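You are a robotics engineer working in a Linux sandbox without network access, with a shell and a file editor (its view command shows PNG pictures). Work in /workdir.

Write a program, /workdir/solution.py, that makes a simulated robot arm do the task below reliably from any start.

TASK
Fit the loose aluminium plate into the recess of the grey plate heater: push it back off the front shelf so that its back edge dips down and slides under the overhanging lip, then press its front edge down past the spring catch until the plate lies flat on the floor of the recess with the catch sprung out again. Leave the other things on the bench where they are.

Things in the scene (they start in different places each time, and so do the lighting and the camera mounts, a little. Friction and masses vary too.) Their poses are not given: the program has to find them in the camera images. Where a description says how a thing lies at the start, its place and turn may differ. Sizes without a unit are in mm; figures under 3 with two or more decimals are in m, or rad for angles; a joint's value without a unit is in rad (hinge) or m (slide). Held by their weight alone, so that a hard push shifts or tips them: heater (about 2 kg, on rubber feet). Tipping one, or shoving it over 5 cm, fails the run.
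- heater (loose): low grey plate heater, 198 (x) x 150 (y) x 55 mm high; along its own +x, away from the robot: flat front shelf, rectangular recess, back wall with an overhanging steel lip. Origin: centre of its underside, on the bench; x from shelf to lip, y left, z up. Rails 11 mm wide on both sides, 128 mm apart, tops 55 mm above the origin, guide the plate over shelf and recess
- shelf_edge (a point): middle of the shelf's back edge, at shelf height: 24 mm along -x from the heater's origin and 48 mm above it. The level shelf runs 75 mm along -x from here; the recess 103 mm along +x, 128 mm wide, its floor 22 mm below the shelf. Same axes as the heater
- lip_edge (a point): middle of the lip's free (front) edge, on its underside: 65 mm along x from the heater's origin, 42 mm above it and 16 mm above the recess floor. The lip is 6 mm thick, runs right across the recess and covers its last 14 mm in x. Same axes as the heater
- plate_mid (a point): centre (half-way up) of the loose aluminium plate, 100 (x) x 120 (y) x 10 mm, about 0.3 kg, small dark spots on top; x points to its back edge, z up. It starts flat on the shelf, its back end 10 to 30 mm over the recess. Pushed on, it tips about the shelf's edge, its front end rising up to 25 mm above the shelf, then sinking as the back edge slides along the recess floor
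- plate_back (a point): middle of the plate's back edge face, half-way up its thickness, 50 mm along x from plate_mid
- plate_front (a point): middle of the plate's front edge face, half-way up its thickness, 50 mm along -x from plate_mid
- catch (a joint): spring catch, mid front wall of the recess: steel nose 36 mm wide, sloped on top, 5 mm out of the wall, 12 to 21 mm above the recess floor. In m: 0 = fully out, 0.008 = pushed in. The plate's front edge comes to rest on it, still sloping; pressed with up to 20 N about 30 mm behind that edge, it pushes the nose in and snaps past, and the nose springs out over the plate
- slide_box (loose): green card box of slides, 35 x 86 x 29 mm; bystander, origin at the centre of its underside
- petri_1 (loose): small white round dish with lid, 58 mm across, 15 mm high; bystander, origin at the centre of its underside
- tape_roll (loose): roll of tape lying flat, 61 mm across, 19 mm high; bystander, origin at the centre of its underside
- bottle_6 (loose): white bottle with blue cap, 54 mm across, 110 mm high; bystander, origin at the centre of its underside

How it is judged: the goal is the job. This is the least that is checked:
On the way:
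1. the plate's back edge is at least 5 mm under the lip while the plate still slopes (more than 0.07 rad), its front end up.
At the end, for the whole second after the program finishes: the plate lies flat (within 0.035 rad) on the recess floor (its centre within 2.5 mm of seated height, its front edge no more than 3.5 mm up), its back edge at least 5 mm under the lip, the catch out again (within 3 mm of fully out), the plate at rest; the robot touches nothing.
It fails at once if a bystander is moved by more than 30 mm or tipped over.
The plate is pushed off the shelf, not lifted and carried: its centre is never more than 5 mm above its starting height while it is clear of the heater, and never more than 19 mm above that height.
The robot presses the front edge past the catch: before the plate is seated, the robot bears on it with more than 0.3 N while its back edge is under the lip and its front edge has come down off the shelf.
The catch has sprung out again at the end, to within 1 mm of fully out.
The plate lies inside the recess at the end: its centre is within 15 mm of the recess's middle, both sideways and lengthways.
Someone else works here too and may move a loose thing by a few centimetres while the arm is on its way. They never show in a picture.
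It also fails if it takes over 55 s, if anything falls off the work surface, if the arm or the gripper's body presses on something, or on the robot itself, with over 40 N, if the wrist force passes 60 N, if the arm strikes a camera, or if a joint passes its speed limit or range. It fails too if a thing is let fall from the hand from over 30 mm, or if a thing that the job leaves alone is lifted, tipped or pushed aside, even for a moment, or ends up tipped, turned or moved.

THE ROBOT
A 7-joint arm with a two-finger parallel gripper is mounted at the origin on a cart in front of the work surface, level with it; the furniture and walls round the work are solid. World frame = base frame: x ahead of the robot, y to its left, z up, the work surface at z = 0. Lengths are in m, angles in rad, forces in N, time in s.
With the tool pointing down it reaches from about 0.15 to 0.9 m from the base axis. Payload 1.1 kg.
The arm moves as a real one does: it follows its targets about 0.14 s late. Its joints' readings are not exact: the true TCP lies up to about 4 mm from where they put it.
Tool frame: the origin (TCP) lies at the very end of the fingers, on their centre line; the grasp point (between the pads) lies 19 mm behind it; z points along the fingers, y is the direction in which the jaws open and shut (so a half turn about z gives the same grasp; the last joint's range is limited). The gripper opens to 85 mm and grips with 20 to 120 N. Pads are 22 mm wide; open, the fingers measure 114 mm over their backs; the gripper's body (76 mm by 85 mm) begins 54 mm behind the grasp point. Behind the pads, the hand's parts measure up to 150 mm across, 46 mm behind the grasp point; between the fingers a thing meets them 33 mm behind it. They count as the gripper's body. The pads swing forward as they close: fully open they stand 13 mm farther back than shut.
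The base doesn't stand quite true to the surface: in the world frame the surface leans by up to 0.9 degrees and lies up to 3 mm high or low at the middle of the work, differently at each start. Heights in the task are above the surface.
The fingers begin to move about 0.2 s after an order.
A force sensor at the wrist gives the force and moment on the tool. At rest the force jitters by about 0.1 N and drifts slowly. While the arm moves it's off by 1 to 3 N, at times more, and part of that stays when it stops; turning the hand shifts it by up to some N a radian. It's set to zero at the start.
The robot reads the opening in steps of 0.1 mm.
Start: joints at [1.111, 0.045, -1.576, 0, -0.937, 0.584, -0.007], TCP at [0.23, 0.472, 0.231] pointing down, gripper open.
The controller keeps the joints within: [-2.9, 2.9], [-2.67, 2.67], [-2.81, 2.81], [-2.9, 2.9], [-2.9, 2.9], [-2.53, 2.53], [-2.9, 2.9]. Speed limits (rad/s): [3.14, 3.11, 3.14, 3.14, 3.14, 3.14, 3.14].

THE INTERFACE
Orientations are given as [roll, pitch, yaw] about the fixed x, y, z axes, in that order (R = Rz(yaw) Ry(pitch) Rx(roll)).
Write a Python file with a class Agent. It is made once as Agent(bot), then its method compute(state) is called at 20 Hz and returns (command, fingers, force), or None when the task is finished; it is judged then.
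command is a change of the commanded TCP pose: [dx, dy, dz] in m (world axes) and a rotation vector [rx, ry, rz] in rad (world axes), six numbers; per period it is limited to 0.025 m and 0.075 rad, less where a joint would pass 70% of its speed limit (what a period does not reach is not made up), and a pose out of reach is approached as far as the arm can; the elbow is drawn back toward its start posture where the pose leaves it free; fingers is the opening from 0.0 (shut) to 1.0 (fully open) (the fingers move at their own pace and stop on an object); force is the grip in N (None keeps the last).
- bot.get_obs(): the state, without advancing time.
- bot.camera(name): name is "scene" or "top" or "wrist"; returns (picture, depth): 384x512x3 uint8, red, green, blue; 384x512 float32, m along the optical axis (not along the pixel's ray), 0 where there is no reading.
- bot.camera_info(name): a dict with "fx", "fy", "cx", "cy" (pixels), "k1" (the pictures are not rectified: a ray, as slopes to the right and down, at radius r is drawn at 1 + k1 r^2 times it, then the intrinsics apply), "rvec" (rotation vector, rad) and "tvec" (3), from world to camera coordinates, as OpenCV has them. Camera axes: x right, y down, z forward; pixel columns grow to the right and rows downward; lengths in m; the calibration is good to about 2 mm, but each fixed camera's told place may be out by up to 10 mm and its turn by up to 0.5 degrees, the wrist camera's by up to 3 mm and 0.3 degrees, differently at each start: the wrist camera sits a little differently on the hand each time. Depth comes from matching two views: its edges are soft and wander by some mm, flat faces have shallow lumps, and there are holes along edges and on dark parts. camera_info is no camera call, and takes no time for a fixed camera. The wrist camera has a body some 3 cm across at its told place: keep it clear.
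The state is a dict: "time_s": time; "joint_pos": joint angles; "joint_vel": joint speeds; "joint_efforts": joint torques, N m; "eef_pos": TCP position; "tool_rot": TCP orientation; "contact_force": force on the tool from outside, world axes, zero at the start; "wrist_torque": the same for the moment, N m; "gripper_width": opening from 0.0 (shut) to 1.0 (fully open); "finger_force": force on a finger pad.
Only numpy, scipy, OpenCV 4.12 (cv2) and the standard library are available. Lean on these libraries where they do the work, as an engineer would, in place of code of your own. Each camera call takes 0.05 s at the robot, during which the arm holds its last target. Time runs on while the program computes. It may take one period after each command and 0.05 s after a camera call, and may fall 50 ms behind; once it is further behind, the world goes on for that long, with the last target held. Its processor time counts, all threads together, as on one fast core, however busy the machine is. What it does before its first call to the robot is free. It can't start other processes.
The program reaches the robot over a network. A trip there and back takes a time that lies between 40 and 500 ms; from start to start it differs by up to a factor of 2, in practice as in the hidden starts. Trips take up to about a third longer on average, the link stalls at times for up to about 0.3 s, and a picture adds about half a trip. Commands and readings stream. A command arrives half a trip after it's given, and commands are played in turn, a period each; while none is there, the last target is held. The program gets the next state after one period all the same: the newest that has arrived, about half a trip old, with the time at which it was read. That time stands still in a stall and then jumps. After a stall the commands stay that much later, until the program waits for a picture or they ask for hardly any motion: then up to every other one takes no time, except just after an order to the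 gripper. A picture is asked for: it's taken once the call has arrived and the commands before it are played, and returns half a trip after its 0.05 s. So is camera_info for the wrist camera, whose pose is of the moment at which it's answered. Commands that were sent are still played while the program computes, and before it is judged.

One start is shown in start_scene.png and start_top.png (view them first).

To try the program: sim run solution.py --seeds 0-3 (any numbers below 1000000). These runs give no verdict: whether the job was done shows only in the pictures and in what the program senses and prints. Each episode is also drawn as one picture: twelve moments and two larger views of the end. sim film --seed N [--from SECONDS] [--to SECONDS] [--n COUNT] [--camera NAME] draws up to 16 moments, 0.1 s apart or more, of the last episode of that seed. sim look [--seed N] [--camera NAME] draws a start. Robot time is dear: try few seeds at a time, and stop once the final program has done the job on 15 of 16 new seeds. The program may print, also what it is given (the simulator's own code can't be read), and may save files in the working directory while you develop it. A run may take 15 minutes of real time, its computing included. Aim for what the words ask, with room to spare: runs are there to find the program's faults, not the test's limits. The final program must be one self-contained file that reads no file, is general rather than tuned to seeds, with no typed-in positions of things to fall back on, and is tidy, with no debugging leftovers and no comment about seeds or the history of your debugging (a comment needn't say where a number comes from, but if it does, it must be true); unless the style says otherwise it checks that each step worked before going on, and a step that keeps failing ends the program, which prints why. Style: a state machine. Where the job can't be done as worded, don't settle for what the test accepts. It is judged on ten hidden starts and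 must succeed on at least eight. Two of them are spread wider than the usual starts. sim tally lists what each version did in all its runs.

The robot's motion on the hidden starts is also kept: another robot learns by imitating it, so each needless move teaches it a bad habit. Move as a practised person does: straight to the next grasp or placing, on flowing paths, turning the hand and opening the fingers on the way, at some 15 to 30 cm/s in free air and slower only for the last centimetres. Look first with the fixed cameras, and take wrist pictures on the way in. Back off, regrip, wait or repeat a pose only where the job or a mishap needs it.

View /workdir/start_scene.png

View /workdir/start_top.png

```bash
cd /workdir; ls -la; sim --help; sim run --help; sim look --help; sim film --help; nproc; python3 -V
```

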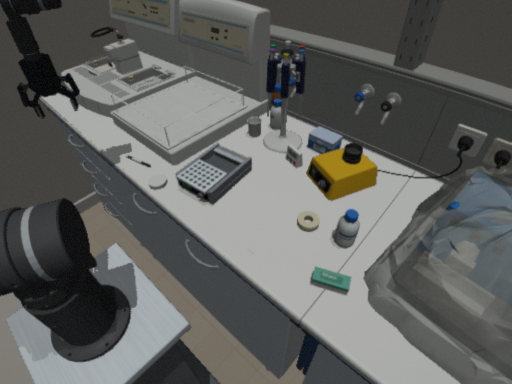

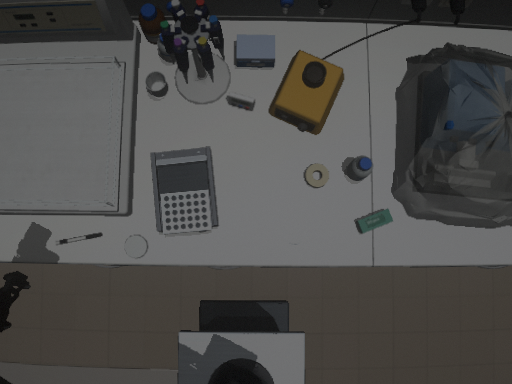

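```text
total 520
drwxr-xr-x  3 agent agent   4096 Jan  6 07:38 .
drwxr-xr-x 23 root  root    4096 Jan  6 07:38 ..
drwxr-xr-x  2 agent agent   4096 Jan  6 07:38 pics
-rw-r--r--  1 agent agent 294178 Jan  1  1970 start_scene.png
-rw-r--r--  1 agent agent 224001 Jan  1  1970 start_top.png
usage: sim [-h] {run,look,film,tally} ...

positional arguments:
  {run,look,film,tally}

options:
  -h, --help            show this help message and exit
usage: sim run [-h] [--seeds SEEDS] [--film] program

positional arguments:
  program

options:
  -h, --help     show this help message and exit
  --seeds SEEDS
  --film
usage: sim look [-h] [--seed SEED] [--camera CAMERA]

options:
  -h, --help       show this help message and exit
  --seed SEED
  --camera CAMERA
usage: sim film [-h] [--seed SEED] [--from START] [--to STOP] [--n N]
                [--camera CAMERA]

options:
  -h, --help       show this help message and exit
  --seed SEED
  --from START
  --to STOP
  --n N
  --camera CAMERA
4
Python 3.13.15
```

```bash
cd /workdir; mkdir -p data; cat > grab.py <<'E'
import numpy as np, pickle, time, os
class Agent:
    def __init__(s,bot):
        s.bot=bot
    def compute(s,st):
        b=s.bot; d={'st':st}
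        for n in ('top','scene','wrist'):
            d[n]=(b.camera(n),b.camera_info(n))
            print(n,d[n][1],b.get_obs()['time_s'])
        print(st)
        k=len(os.listdir('data'))
        pickle.dump(d,open(f'data/g{k}_{os.getpid()}.pkl','wb'))
        return None
E
sim run grab.py --seeds 0-5; ls data pics
```

```text
seed 0: ran (2.39 s)
  peaks (forces smoothed over 0.04 s; joint_speed as a share of its limit): {'wrist_N': 0.02, 'joint_speed': 0.0}
  printed:
    top {'fx': 534.3705262587803, 'fy': 534.3705262587803, 'cx': 255.95769239059675, 'cy': 190.46583683987944, 'k1': -0.15739249613094858, 'rvec': array([ 2.14352327, -2.14498878,  0.14645149]), 'tvec': array([-0.00544957,  0.53158448,  1.30624398])} 0.2083
    scene {'fx': 294.0182663895111, 'fy': 294.0182663895111, 'cx': 256.62739519280353, 'cy': 186.90735419712638, 'k1': -0.07235887226346464, 'rvec': array([ 2.12884605, -0.95140203,  0.37997961]), 'tvec': array([-0.36320315,  0.28624034,  0.63299178])} 0.55
    wrist {'fx': 332.05304322751044, 'fy': 332.05304322751044, 'cx': 255.59137384218428, 'cy': 190.38634133276437, 'k1': -0.006276585070398607, 'rvec': array([-2.79377207,  0.6435018 ,  0.09165429]), 'tvec': array([0.02567517, 0.46840241, 0.52313894])} 1.0167
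    {'time_s': 0.0, 'joint_pos': array([ 1.11049992e+00,  4.52056090e-02, -1.57653778e+00,  7.94913172e-05,
           -9.36929922e-01,  5.84393959e-01, -7.49639394e-03]), 'joint_vel': array([-1.41729086e-03, -3.70767890e-04, -1.53052261e-03, -1.66622852e-04,
            1.15436373e-03,  1.71630462e-03, -1.91597625e-05]), 'joint_efforts': array([-1.00613671e-01, -2.31195749e+01,  2.13746897e+01, -7.08781160e-01,
            1.50777561e+00,  8.69655499e-03,  2.44127351e-02]), 'eef_pos': array([0.22947213, 0.47171348, 0.23058338]), 'tool_rot': array([-3.14150221e+00,  1.47397606e-03,  1.11799239e+00]), 'contact_force': array([0., 0., 0.]), 'wrist_torque': array([-0.00392745, -0.00254042, -0.00590751]), 'finger_force': 0.0, 'gripper_width': 0.999718969555035}
seed 1: ran (2.0 s)
  peaks (forces smoothed over 0.04 s; joint_speed as a share of its limit): {'wrist_N': 0.03, 'joint_speed': 0.0}
  printed:
    top {'fx': 534.3705262587803, 'fy': 534.3705262587803, 'cx': 255.95769239059675, 'cy': 190.46583683987944, 'k1': -0.15739249613094858, 'rvec': array([ 2.1479014 , -2.18880164,  0.11978465]), 'tvec': array([-0.00829432,  0.49431556,  1.31494844])} 0.1583
    scene {'fx': 294.0182663895111, 'fy': 294.0182663895111, 'cx': 256.62739519280353, 'cy': 186.90735419712638, 'k1': -0.07235887226346464, 'rvec': array([ 2.14429377, -0.93551931,  0.40010008]), 'tvec': array([-0.37446274,  0.30379277,  0.60748934])} 0.325
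    wrist {'fx': 332.05304322751044, 'fy': 332.05304322751044, 'cx': 255.59137384218428, 'cy': 190.38634133276437, 'k1': -0.006276585070398607, 'rvec': array([-2.79377298,  0.64349467,  0.09165844]), 'tvec': array([0.02567757, 0.4683975 , 0.52314442])} 0.6417
    {'time_s': 0.0, 'joint_pos': array([ 1.11050698e+00,  4.51998009e-02, -1.57654170e+00,  8.05355473e-05,
           -9.36933307e-01,  5.84404602e-01, -7.50082512e-03]), 'joint_vel': array([-1.11161004e-03, -3.03588084e-05,  1.17422968e-03,  9.54171341e-04,
            1.34410307e-03,  1.19959975e-03,  3.79862877e-04]), 'joint_efforts': array([-2.94123349e-01, -2.27027002e+01,  2.14561376e+01, -7.07410795e-01,
            1.59243354e+00, -9.85561100e-03,  2.39397927e-02]), 'eef_pos': array([0.22946567, 0.47170977, 0.23058419]), 'tool_rot': array([-3.14150107e+00,  1.48611293e-03,  1.11800383e+00]), 'contact_force': array([0., 0., 0.]), 'wrist_torque': array([ 0.00582959, -0.01333783,  0.00394613]), 'finger_force': 0.0, 'gripper_width': 0.999718969555035}
seed 2: ran (2.4 s)
  peaks (forces smoothed over 0.04 s; joint_speed as a share of its limit): {'wrist_N': 0.02, 'joint_speed': 0.0}
  printed:
    top {'fx': 534.3705262587803, 'fy': 534.3705262587803, 'cx': 255.95769239059675, 'cy': 190.46583683987944, 'k1': -0.15739249613094858, 'rvec': array([ 2.10580375, -2.17237182,  0.13645314]), 'tvec': array([-9.50610339e-04,  5.17020412e-01,  1.33027326e+00])} 0.2667
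    scene {'fx': 294.0182663895111, 'fy': 294.0182663895111, 'cx': 256.62739519280353, 'cy': 186.90735419712638, 'k1': -0.07235887226346464, 'rvec': array([ 2.14406032, -0.92535924,  0.406102  ]), 'tvec': array([-0.37125882,  0.27216989,  0.63178542])} 0.55
    wrist {'fx': 332.05304322751044, 'fy': 332.05304322751044, 'cx': 255.59137384218428, 'cy': 190.38634133276437, 'k1': -0.006276585070398607, 'rvec': array([-2.79377211,  0.64350381,  0.09165314]), 'tvec': array([0.02567643, 0.46839967, 0.52314192])} 1.025
    {'time_s': 0.0, 'joint_pos': array([ 1.11050395e+00,  4.52098562e-02, -1.57653928e+00,  7.85340067e-05,
           -9.36930049e-01,  5.84401073e-01, -7.49961450e-03]), 'joint_vel': array([ 0.00088267,  0.00061209,  0.00074242, -0.00109241,  0.00080191,
            0.00058959,  0.00041255]), 'joint_efforts': array([-5.05542864e-02, -2.32070036e+01,  2.13311036e+01, -7.01686992e-01,
            1.50255768e+00,  1.67615791e-02, -4.19433236e-03]), 'eef_pos': array([0.22946921, 0.47171147, 0.23058039]), 'tool_rot': array([-3.14150307e+00,  1.48697226e-03,  1.11799969e+00]), 'contact_force': array([0., 0., 0.]), 'wrist_torque': array([ 0.00146816,  0.00765949, -0.00417165]), 'finger_force': 0.0, 'gripper_width': 0.999718969555035}
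seed 3: ran (2.03 s)
  peaks (forces smoothed over 0.04 s; joint_speed as a share of its limit): {'wrist_N': 0.02, 'joint_speed': 0.0}
  printed:
    top {'fx': 534.3705262587803, 'fy': 534.3705262587803, 'cx': 255.95769239059675, 'cy': 190.46583683987944, 'k1': -0.15739249613094858, 'rvec': array([ 2.13203998, -2.15920594,  0.14557618]), 'tvec': array([-0.01501483,  0.50977986,  1.32193483])} 0.15
    scene {'fx': 294.0182663895111, 'fy': 294.0182663895111, 'cx': 256.62739519280353, 'cy': 186.90735419712638, 'k1': -0.07235887226346464, 'rvec': array([ 2.16118205, -0.856499  ,  0.42869857]), 'tvec': array([-0.37115317,  0.26932995,  0.62117203])} 0.3417
    wrist {'fx': 332.05304322751044, 'fy': 332.05304322751044, 'cx': 255.59137384218428, 'cy': 190.38634133276437, 'k1': -0.006276585070398607, 'rvec': array([-2.79377114,  0.64351539,  0.09164429]), 'tvec': array([0.02567067, 0.46840289, 0.52314017])} 0.6917
    {'time_s': 0.0, 'joint_pos': array([ 1.11049430e+00,  4.52063209e-02, -1.57654101e+00,  7.17505734e-05,
           -9.36924950e-01,  5.84398226e-01, -7.49890620e-03]), 'joint_vel': array([ 0.00018543,  0.00065362, -0.00031097, -0.00081349, -0.00076456,
           -0.0013141 ,  0.0002182 ]), 'joint_efforts': array([ 2.89284235e-01, -2.97837225e+01,  2.13430002e+01, -6.66905697e-01,
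            1.50089578e+00,  3.03535268e-02,  2.95506433e-02]), 'eef_pos': array([0.22947732, 0.47171016, 0.23058178]), 'tool_rot': array([-3.14150992e+00,  1.47727676e-03,  1.11798967e+00]), 'contact_force': array([0., 0., 0.]), 'wrist_torque': array([-0.00387984, -0.00539368, -0.00824788]), 'finger_force': 0.0, 'gripper_width': 0.999718969555035}
seed 4: ran (2.19 s)
  peaks (forces smoothed over 0.04 s; joint_speed as a share of its limit): {'wrist_N': 0.02, 'joint_speed': 0.0}
  printed:
    top {'fx': 534.3705262587803, 'fy': 534.3705262587803, 'cx': 255.95769239059675, 'cy': 190.46583683987944, 'k1': -0.15739249613094858, 'rvec': array([ 2.11705615, -2.19208042,  0.15702171]), 'tvec': array([-0.00772174,  0.53132727,  1.29711409])} 0.1917
    scene {'fx': 294.0182663895111, 'fy': 294.0182663895111, 'cx': 256.62739519280353, 'cy': 186.90735419712638, 'k1': -0.07235887226346464, 'rvec': array([ 2.18244534, -0.95306087,  0.39769981]), 'tvec': array([-0.37076803,  0.29619476,  0.63593016])} 0.4833
    wrist {'fx': 332.05304322751044, 'fy': 332.05304322751044, 'cx': 255.59137384218428, 'cy': 190.38634133276437, 'k1': -0.006276585070398607, 'rvec': array([-2.79377203,  0.64349794,  0.09165603]), 'tvec': array([0.02567554, 0.46839853, 0.52314507])} 0.8333
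    {'time_s': 0.0, 'joint_pos': array([ 1.11050519e+00,  4.51999926e-02, -1.57654049e+00,  8.24307641e-05,
           -9.36932786e-01,  5.84403234e-01, -7.50382288e-03]), 'joint_vel': array([-2.59502968e-04, -6.16189258e-04, -8.45509722e-04,  5.89867572e-05,
           -5.08114665e-05, -5.08749721e-04, -2.35843912e-04]), 'joint_efforts': array([-1.97597228e-01, -2.27482133e+01,  2.14211607e+01, -7.16880146e-01,
            1.56363614e+00,  1.65302907e-02, -1.06390981e-02]), 'eef_pos': array([0.22946633, 0.47171074, 0.23058473]), 'tool_rot': array([-3.14149920e+00,  1.48318922e-03,  1.11800494e+00]), 'contact_force': array([0., 0., 0.]), 'wrist_torque': array([ 0.01531975, -0.01100329,  0.01645166]), 'finger_force': 0.0, 'gripper_width': 0.999718969555035}
seed 5: ran (2.59 s)
  peaks (forces smoothed over 0.04 s; joint_speed as a share of its limit): {'wrist_N': 0.02, 'joint_speed': 0.0}
  printed:
    top {'fx': 534.3705262587803, 'fy': 534.3705262587803, 'cx': 255.95769239059675, 'cy': 190.46583683987944, 'k1': -0.15739249613094858, 'rvec': array([ 2.11313076, -2.16295999,  0.15137692]), 'tvec': array([-0.00982697,  0.51907811,  1.32037801])} 0.3917
    scene {'fx': 294.0182663895111, 'fy': 294.0182663895111, 'cx': 256.62739519280353, 'cy': 186.90735419712638, 'k1': -0.07235887226346464, 'rvec': array([ 2.09842142, -0.95022099,  0.41773279]), 'tvec': array([-0.36265954,  0.31852444,  0.59200649])} 0.725
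    wrist {'fx': 332.05304322751044, 'fy': 332.05304322751044, 'cx': 255.59137384218428, 'cy': 190.38634133276437, 'k1': -0.006276585070398607, 'rvec': array([-2.793773  ,  0.64350055,  0.09165514]), 'tvec': array([0.02567759, 0.46840008, 0.52314009])} 1.2
    {'time_s': 0.0, 'joint_pos': array([ 1.11050412e+00,  4.52078737e-02, -1.57654094e+00,  7.64259111e-05,
           -9.36926257e-01,  5.84394632e-01, -7.50464741e-03]), 'joint_vel': array([-0.00087174, -0.00110822, -0.00021426,  0.00015727,  0.00130985,
           -0.0012042 , -0.00071322]), 'joint_efforts': array([-1.12944498e-01, -2.32612336e+01,  2.13548594e+01, -7.53948538e-01,
            1.48085762e+00,  1.20521197e-02,  3.52062311e-02]), 'eef_pos': array([0.2294712 , 0.47171374, 0.23058087]), 'tool_rot': array([-3.14150524e+00,  1.47643084e-03,  1.11800499e+00]), 'contact_force': array([0., 0., 0.]), 'wrist_torque': array([-0.00129469,  0.00346549,  0.00555522]), 'finger_force': 0.0, 'gripper_width': 0.999718969555035}
6 run
data:
g0_871.pkl
g1_869.pkl
g2_873.pkl
g3_866.pkl
g4_906.pkl
g5_909.pkl

pics:
```

```bash
cd /workdir; cat > v.py <<'E'
import pickle,glob,cv2,numpy as np
rows=[]
for f in sorted(glob.glob('data/g*.pkl')):
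    d=pickle.load(open(f,'rb'))
    rows.append(np.hstack([d[n][0][0][...,::-1] for n in('top','scene','wrist')]))
cv2.imwrite('a.png',np.vstack(rows[:3]));cv2.imwrite('b.png',np.vstack(rows[3:]))
from scipy.spatial.transform import Rotation as R
for n in('top','scene','wrist'):
    i=d[n][1];Rc=R.from_rotvec(i['rvec']).as_matrix();print(n,-Rc.T@i['tvec'],Rc)
Rt=R.from_euler('xyz',d['st']['tool_rot']).as_matrix()
print(Rt.T@(-Rc.T@i['tvec']-d['st']['eef_pos']),Rt.T@Rc.T)
E
python3 v.py; ls -R pics
```

View /workdir/a.png

View /workdir/b.png

```text
top [ 0.31368444 -0.0330029   1.38327496] [[-0.02241838 -0.99968064 -0.01166297]
 [-0.98831089  0.02391999 -0.15056366]
 [ 0.15079455  0.00815125 -0.98853152]]
scene [ 0.06444089 -0.44556885  0.61706338] [[ 0.66652761 -0.74521227 -0.0199906 ]
 [-0.48909114 -0.41689725 -0.76615047]
 [ 0.5626107   0.52043766 -0.64235025]]
wrist [0.23739802 0.54610728 0.37301816] [[ 8.99203715e-01 -4.37529846e-01 -5.59070518e-04]
 [-4.20286665e-01 -8.64119609e-01  2.76868959e-01]
 [-1.21621537e-01 -2.48726626e-01 -9.60907523e-01]]
[ 0.07015429 -0.02542991 -0.14253881] [[-5.77037166e-05 -9.61315411e-01 -2.75449955e-01]
 [ 9.99999887e-01  7.44712430e-05 -4.69392212e-04]
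 [ 4.71747067e-04 -2.75449951e-01  9.61315298e-01]]
pics:
```

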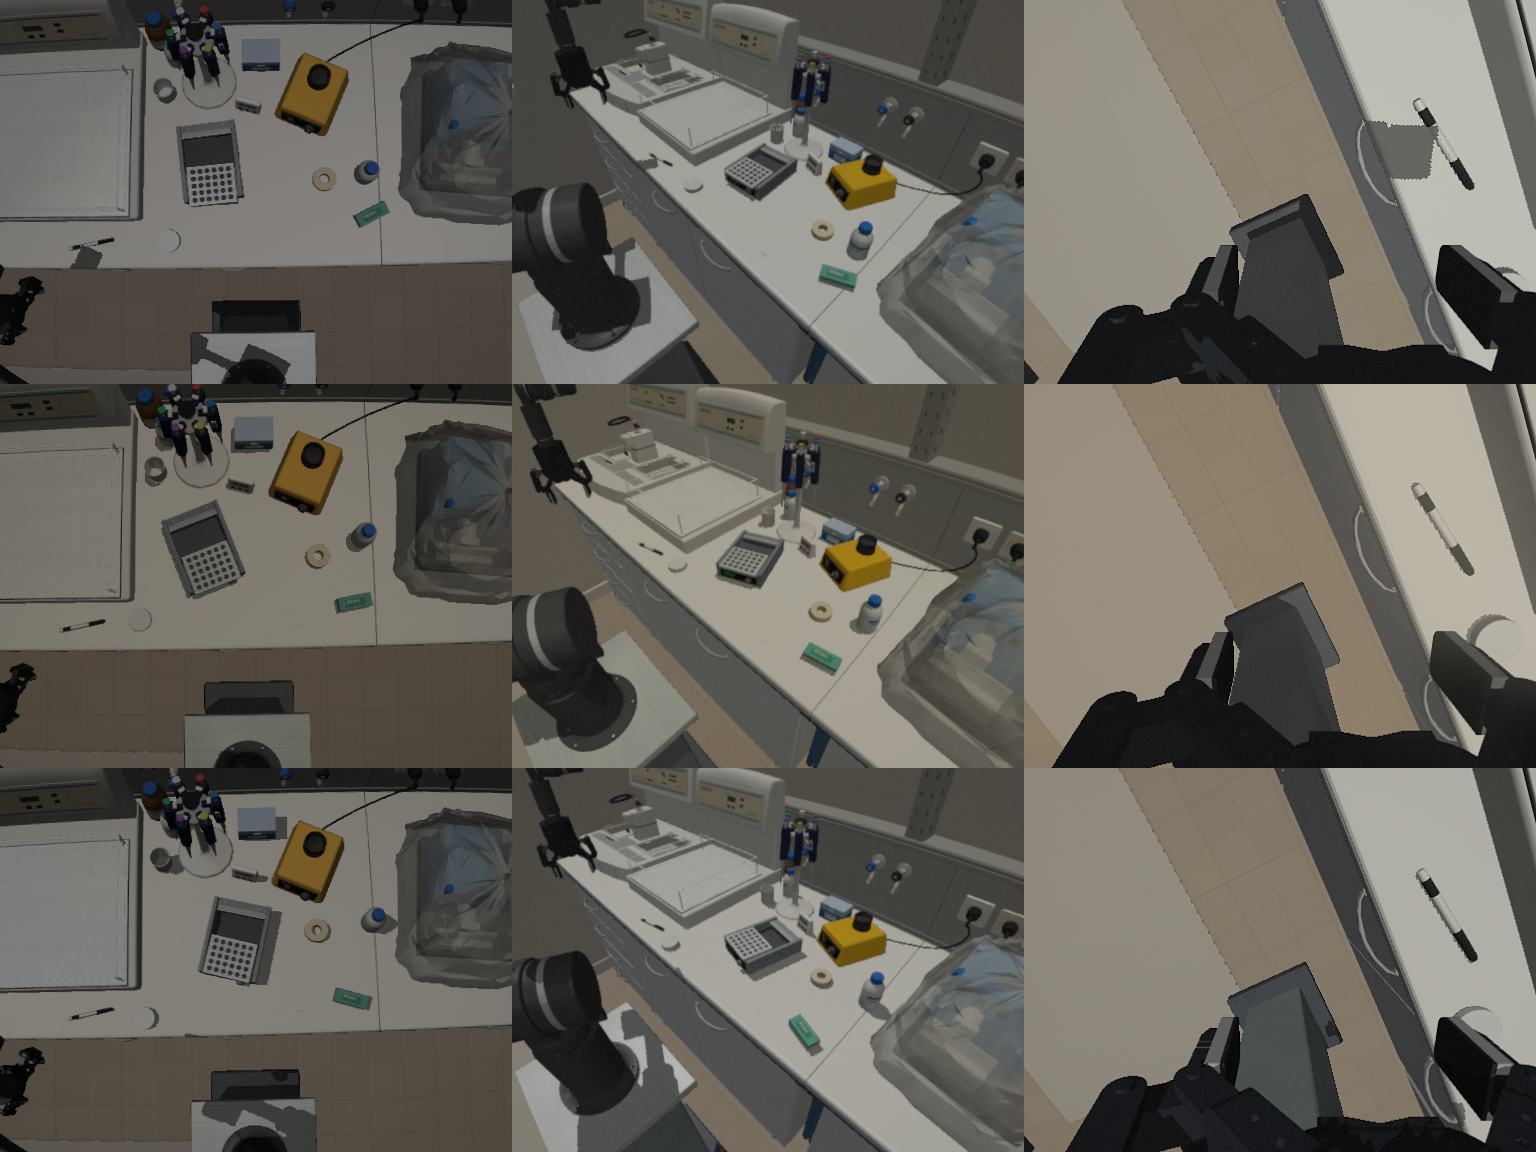

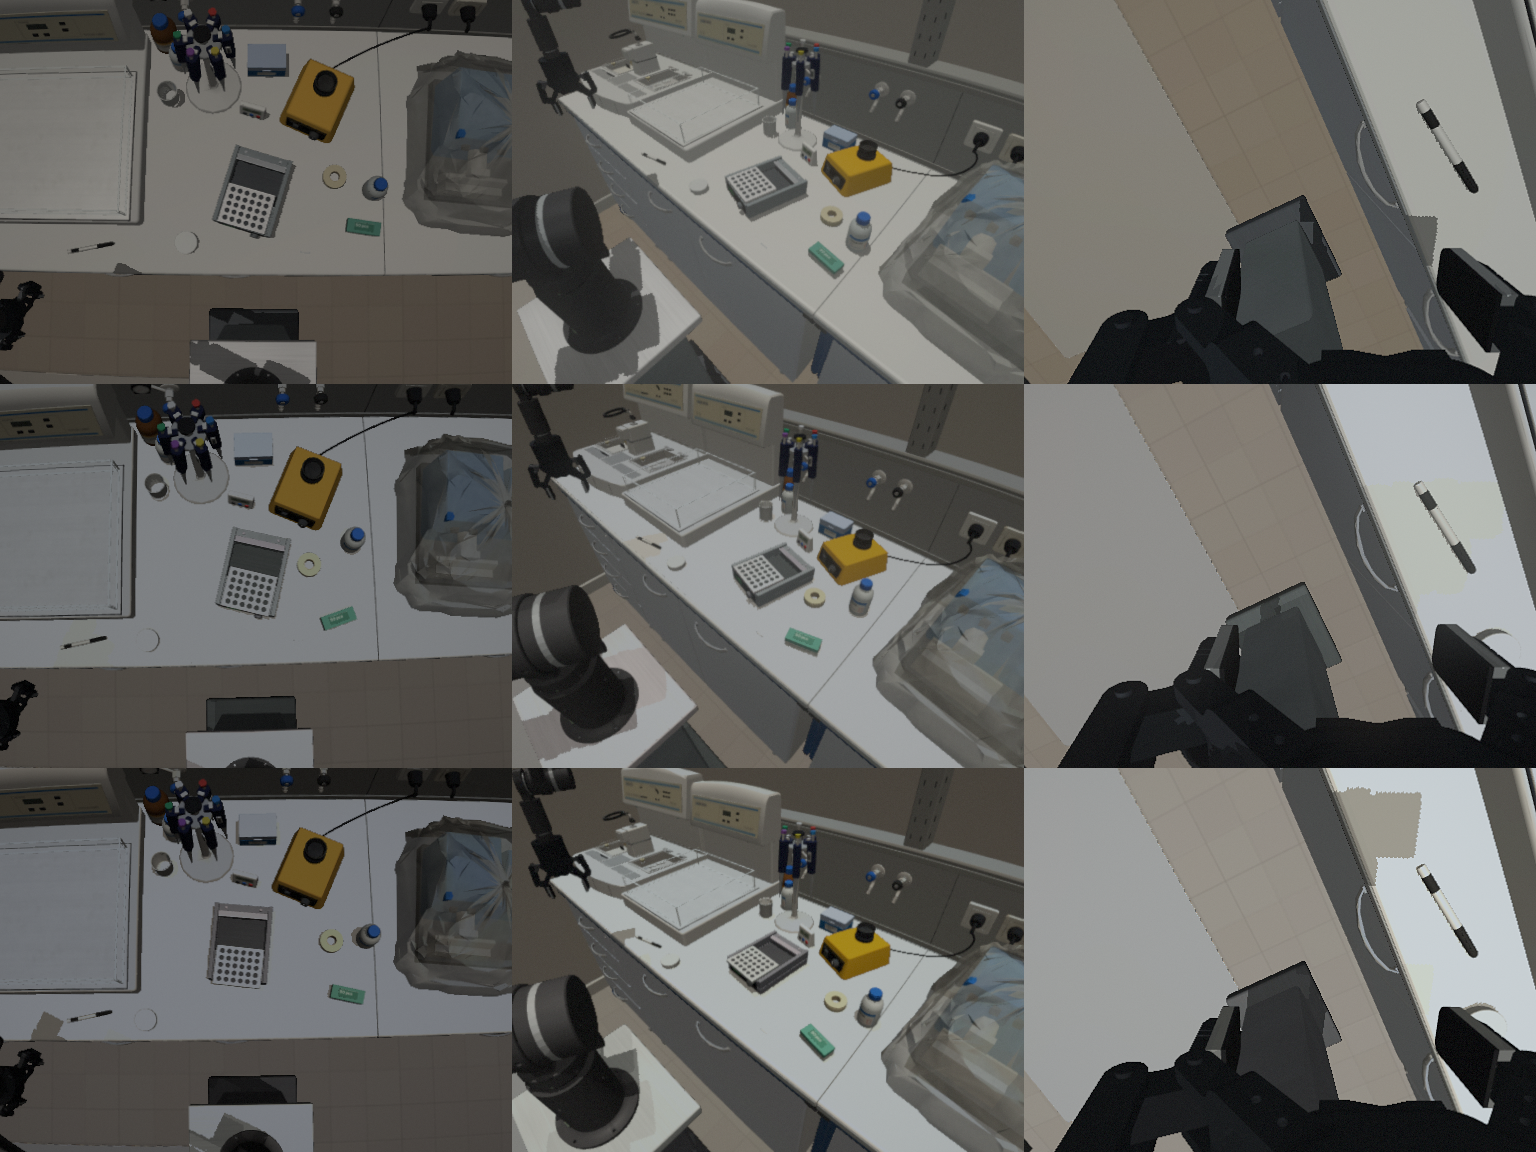

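```bash
cd /workdir; cat > geo.py <<'E'
import cv2,numpy as np
def cloud(dep,i):
    K=np.array([[i['fx'],0,i['cx']],[0,i['fy'],i['cy']],[0,0,1]])
    v,u=np.mgrid[:384,:512]
    r=cv2.undistortPoints(np.stack([u,v],-1).reshape(-1,1,2).astype(np.float32),K,np.array([i['k1'],0,0,0])).reshape(384,512,2)
    p=np.dstack([r*dep[...,None],dep]);R=cv2.Rodrigues(np.array(i['rvec']))[0]
    return (p-i['tvec'])@R
E
cat > v2.py <<'E'
import pickle,glob,cv2,numpy as np
from geo import *
rows=[]
for f in sorted(glob.glob('data/g*.pkl'))[:3]:
    d=pickle.load(open(f,'rb'));row=[]
    for n,sl in(('top',np.s_[100:250,140:310]),('scene',np.s_[110:230,165:301])):
        (im,dep),i=d[n];P=cloud(dep,i)
        z=cv2.applyColorMap(np.clip((P[...,2]+.015)/.09*255,0,255).astype(np.uint8),cv2.COLORMAP_TURBO);z[dep==0]=0
        row+=[cv2.resize(a[sl],(453,400),interpolation=cv2.INTER_NEAREST) for a in(im[...,::-1],z)]
    rows.append(np.hstack(row))
cv2.imwrite('a.png',np.vstack(rows))
E
python3 v2.py
```

View /workdir/a.png

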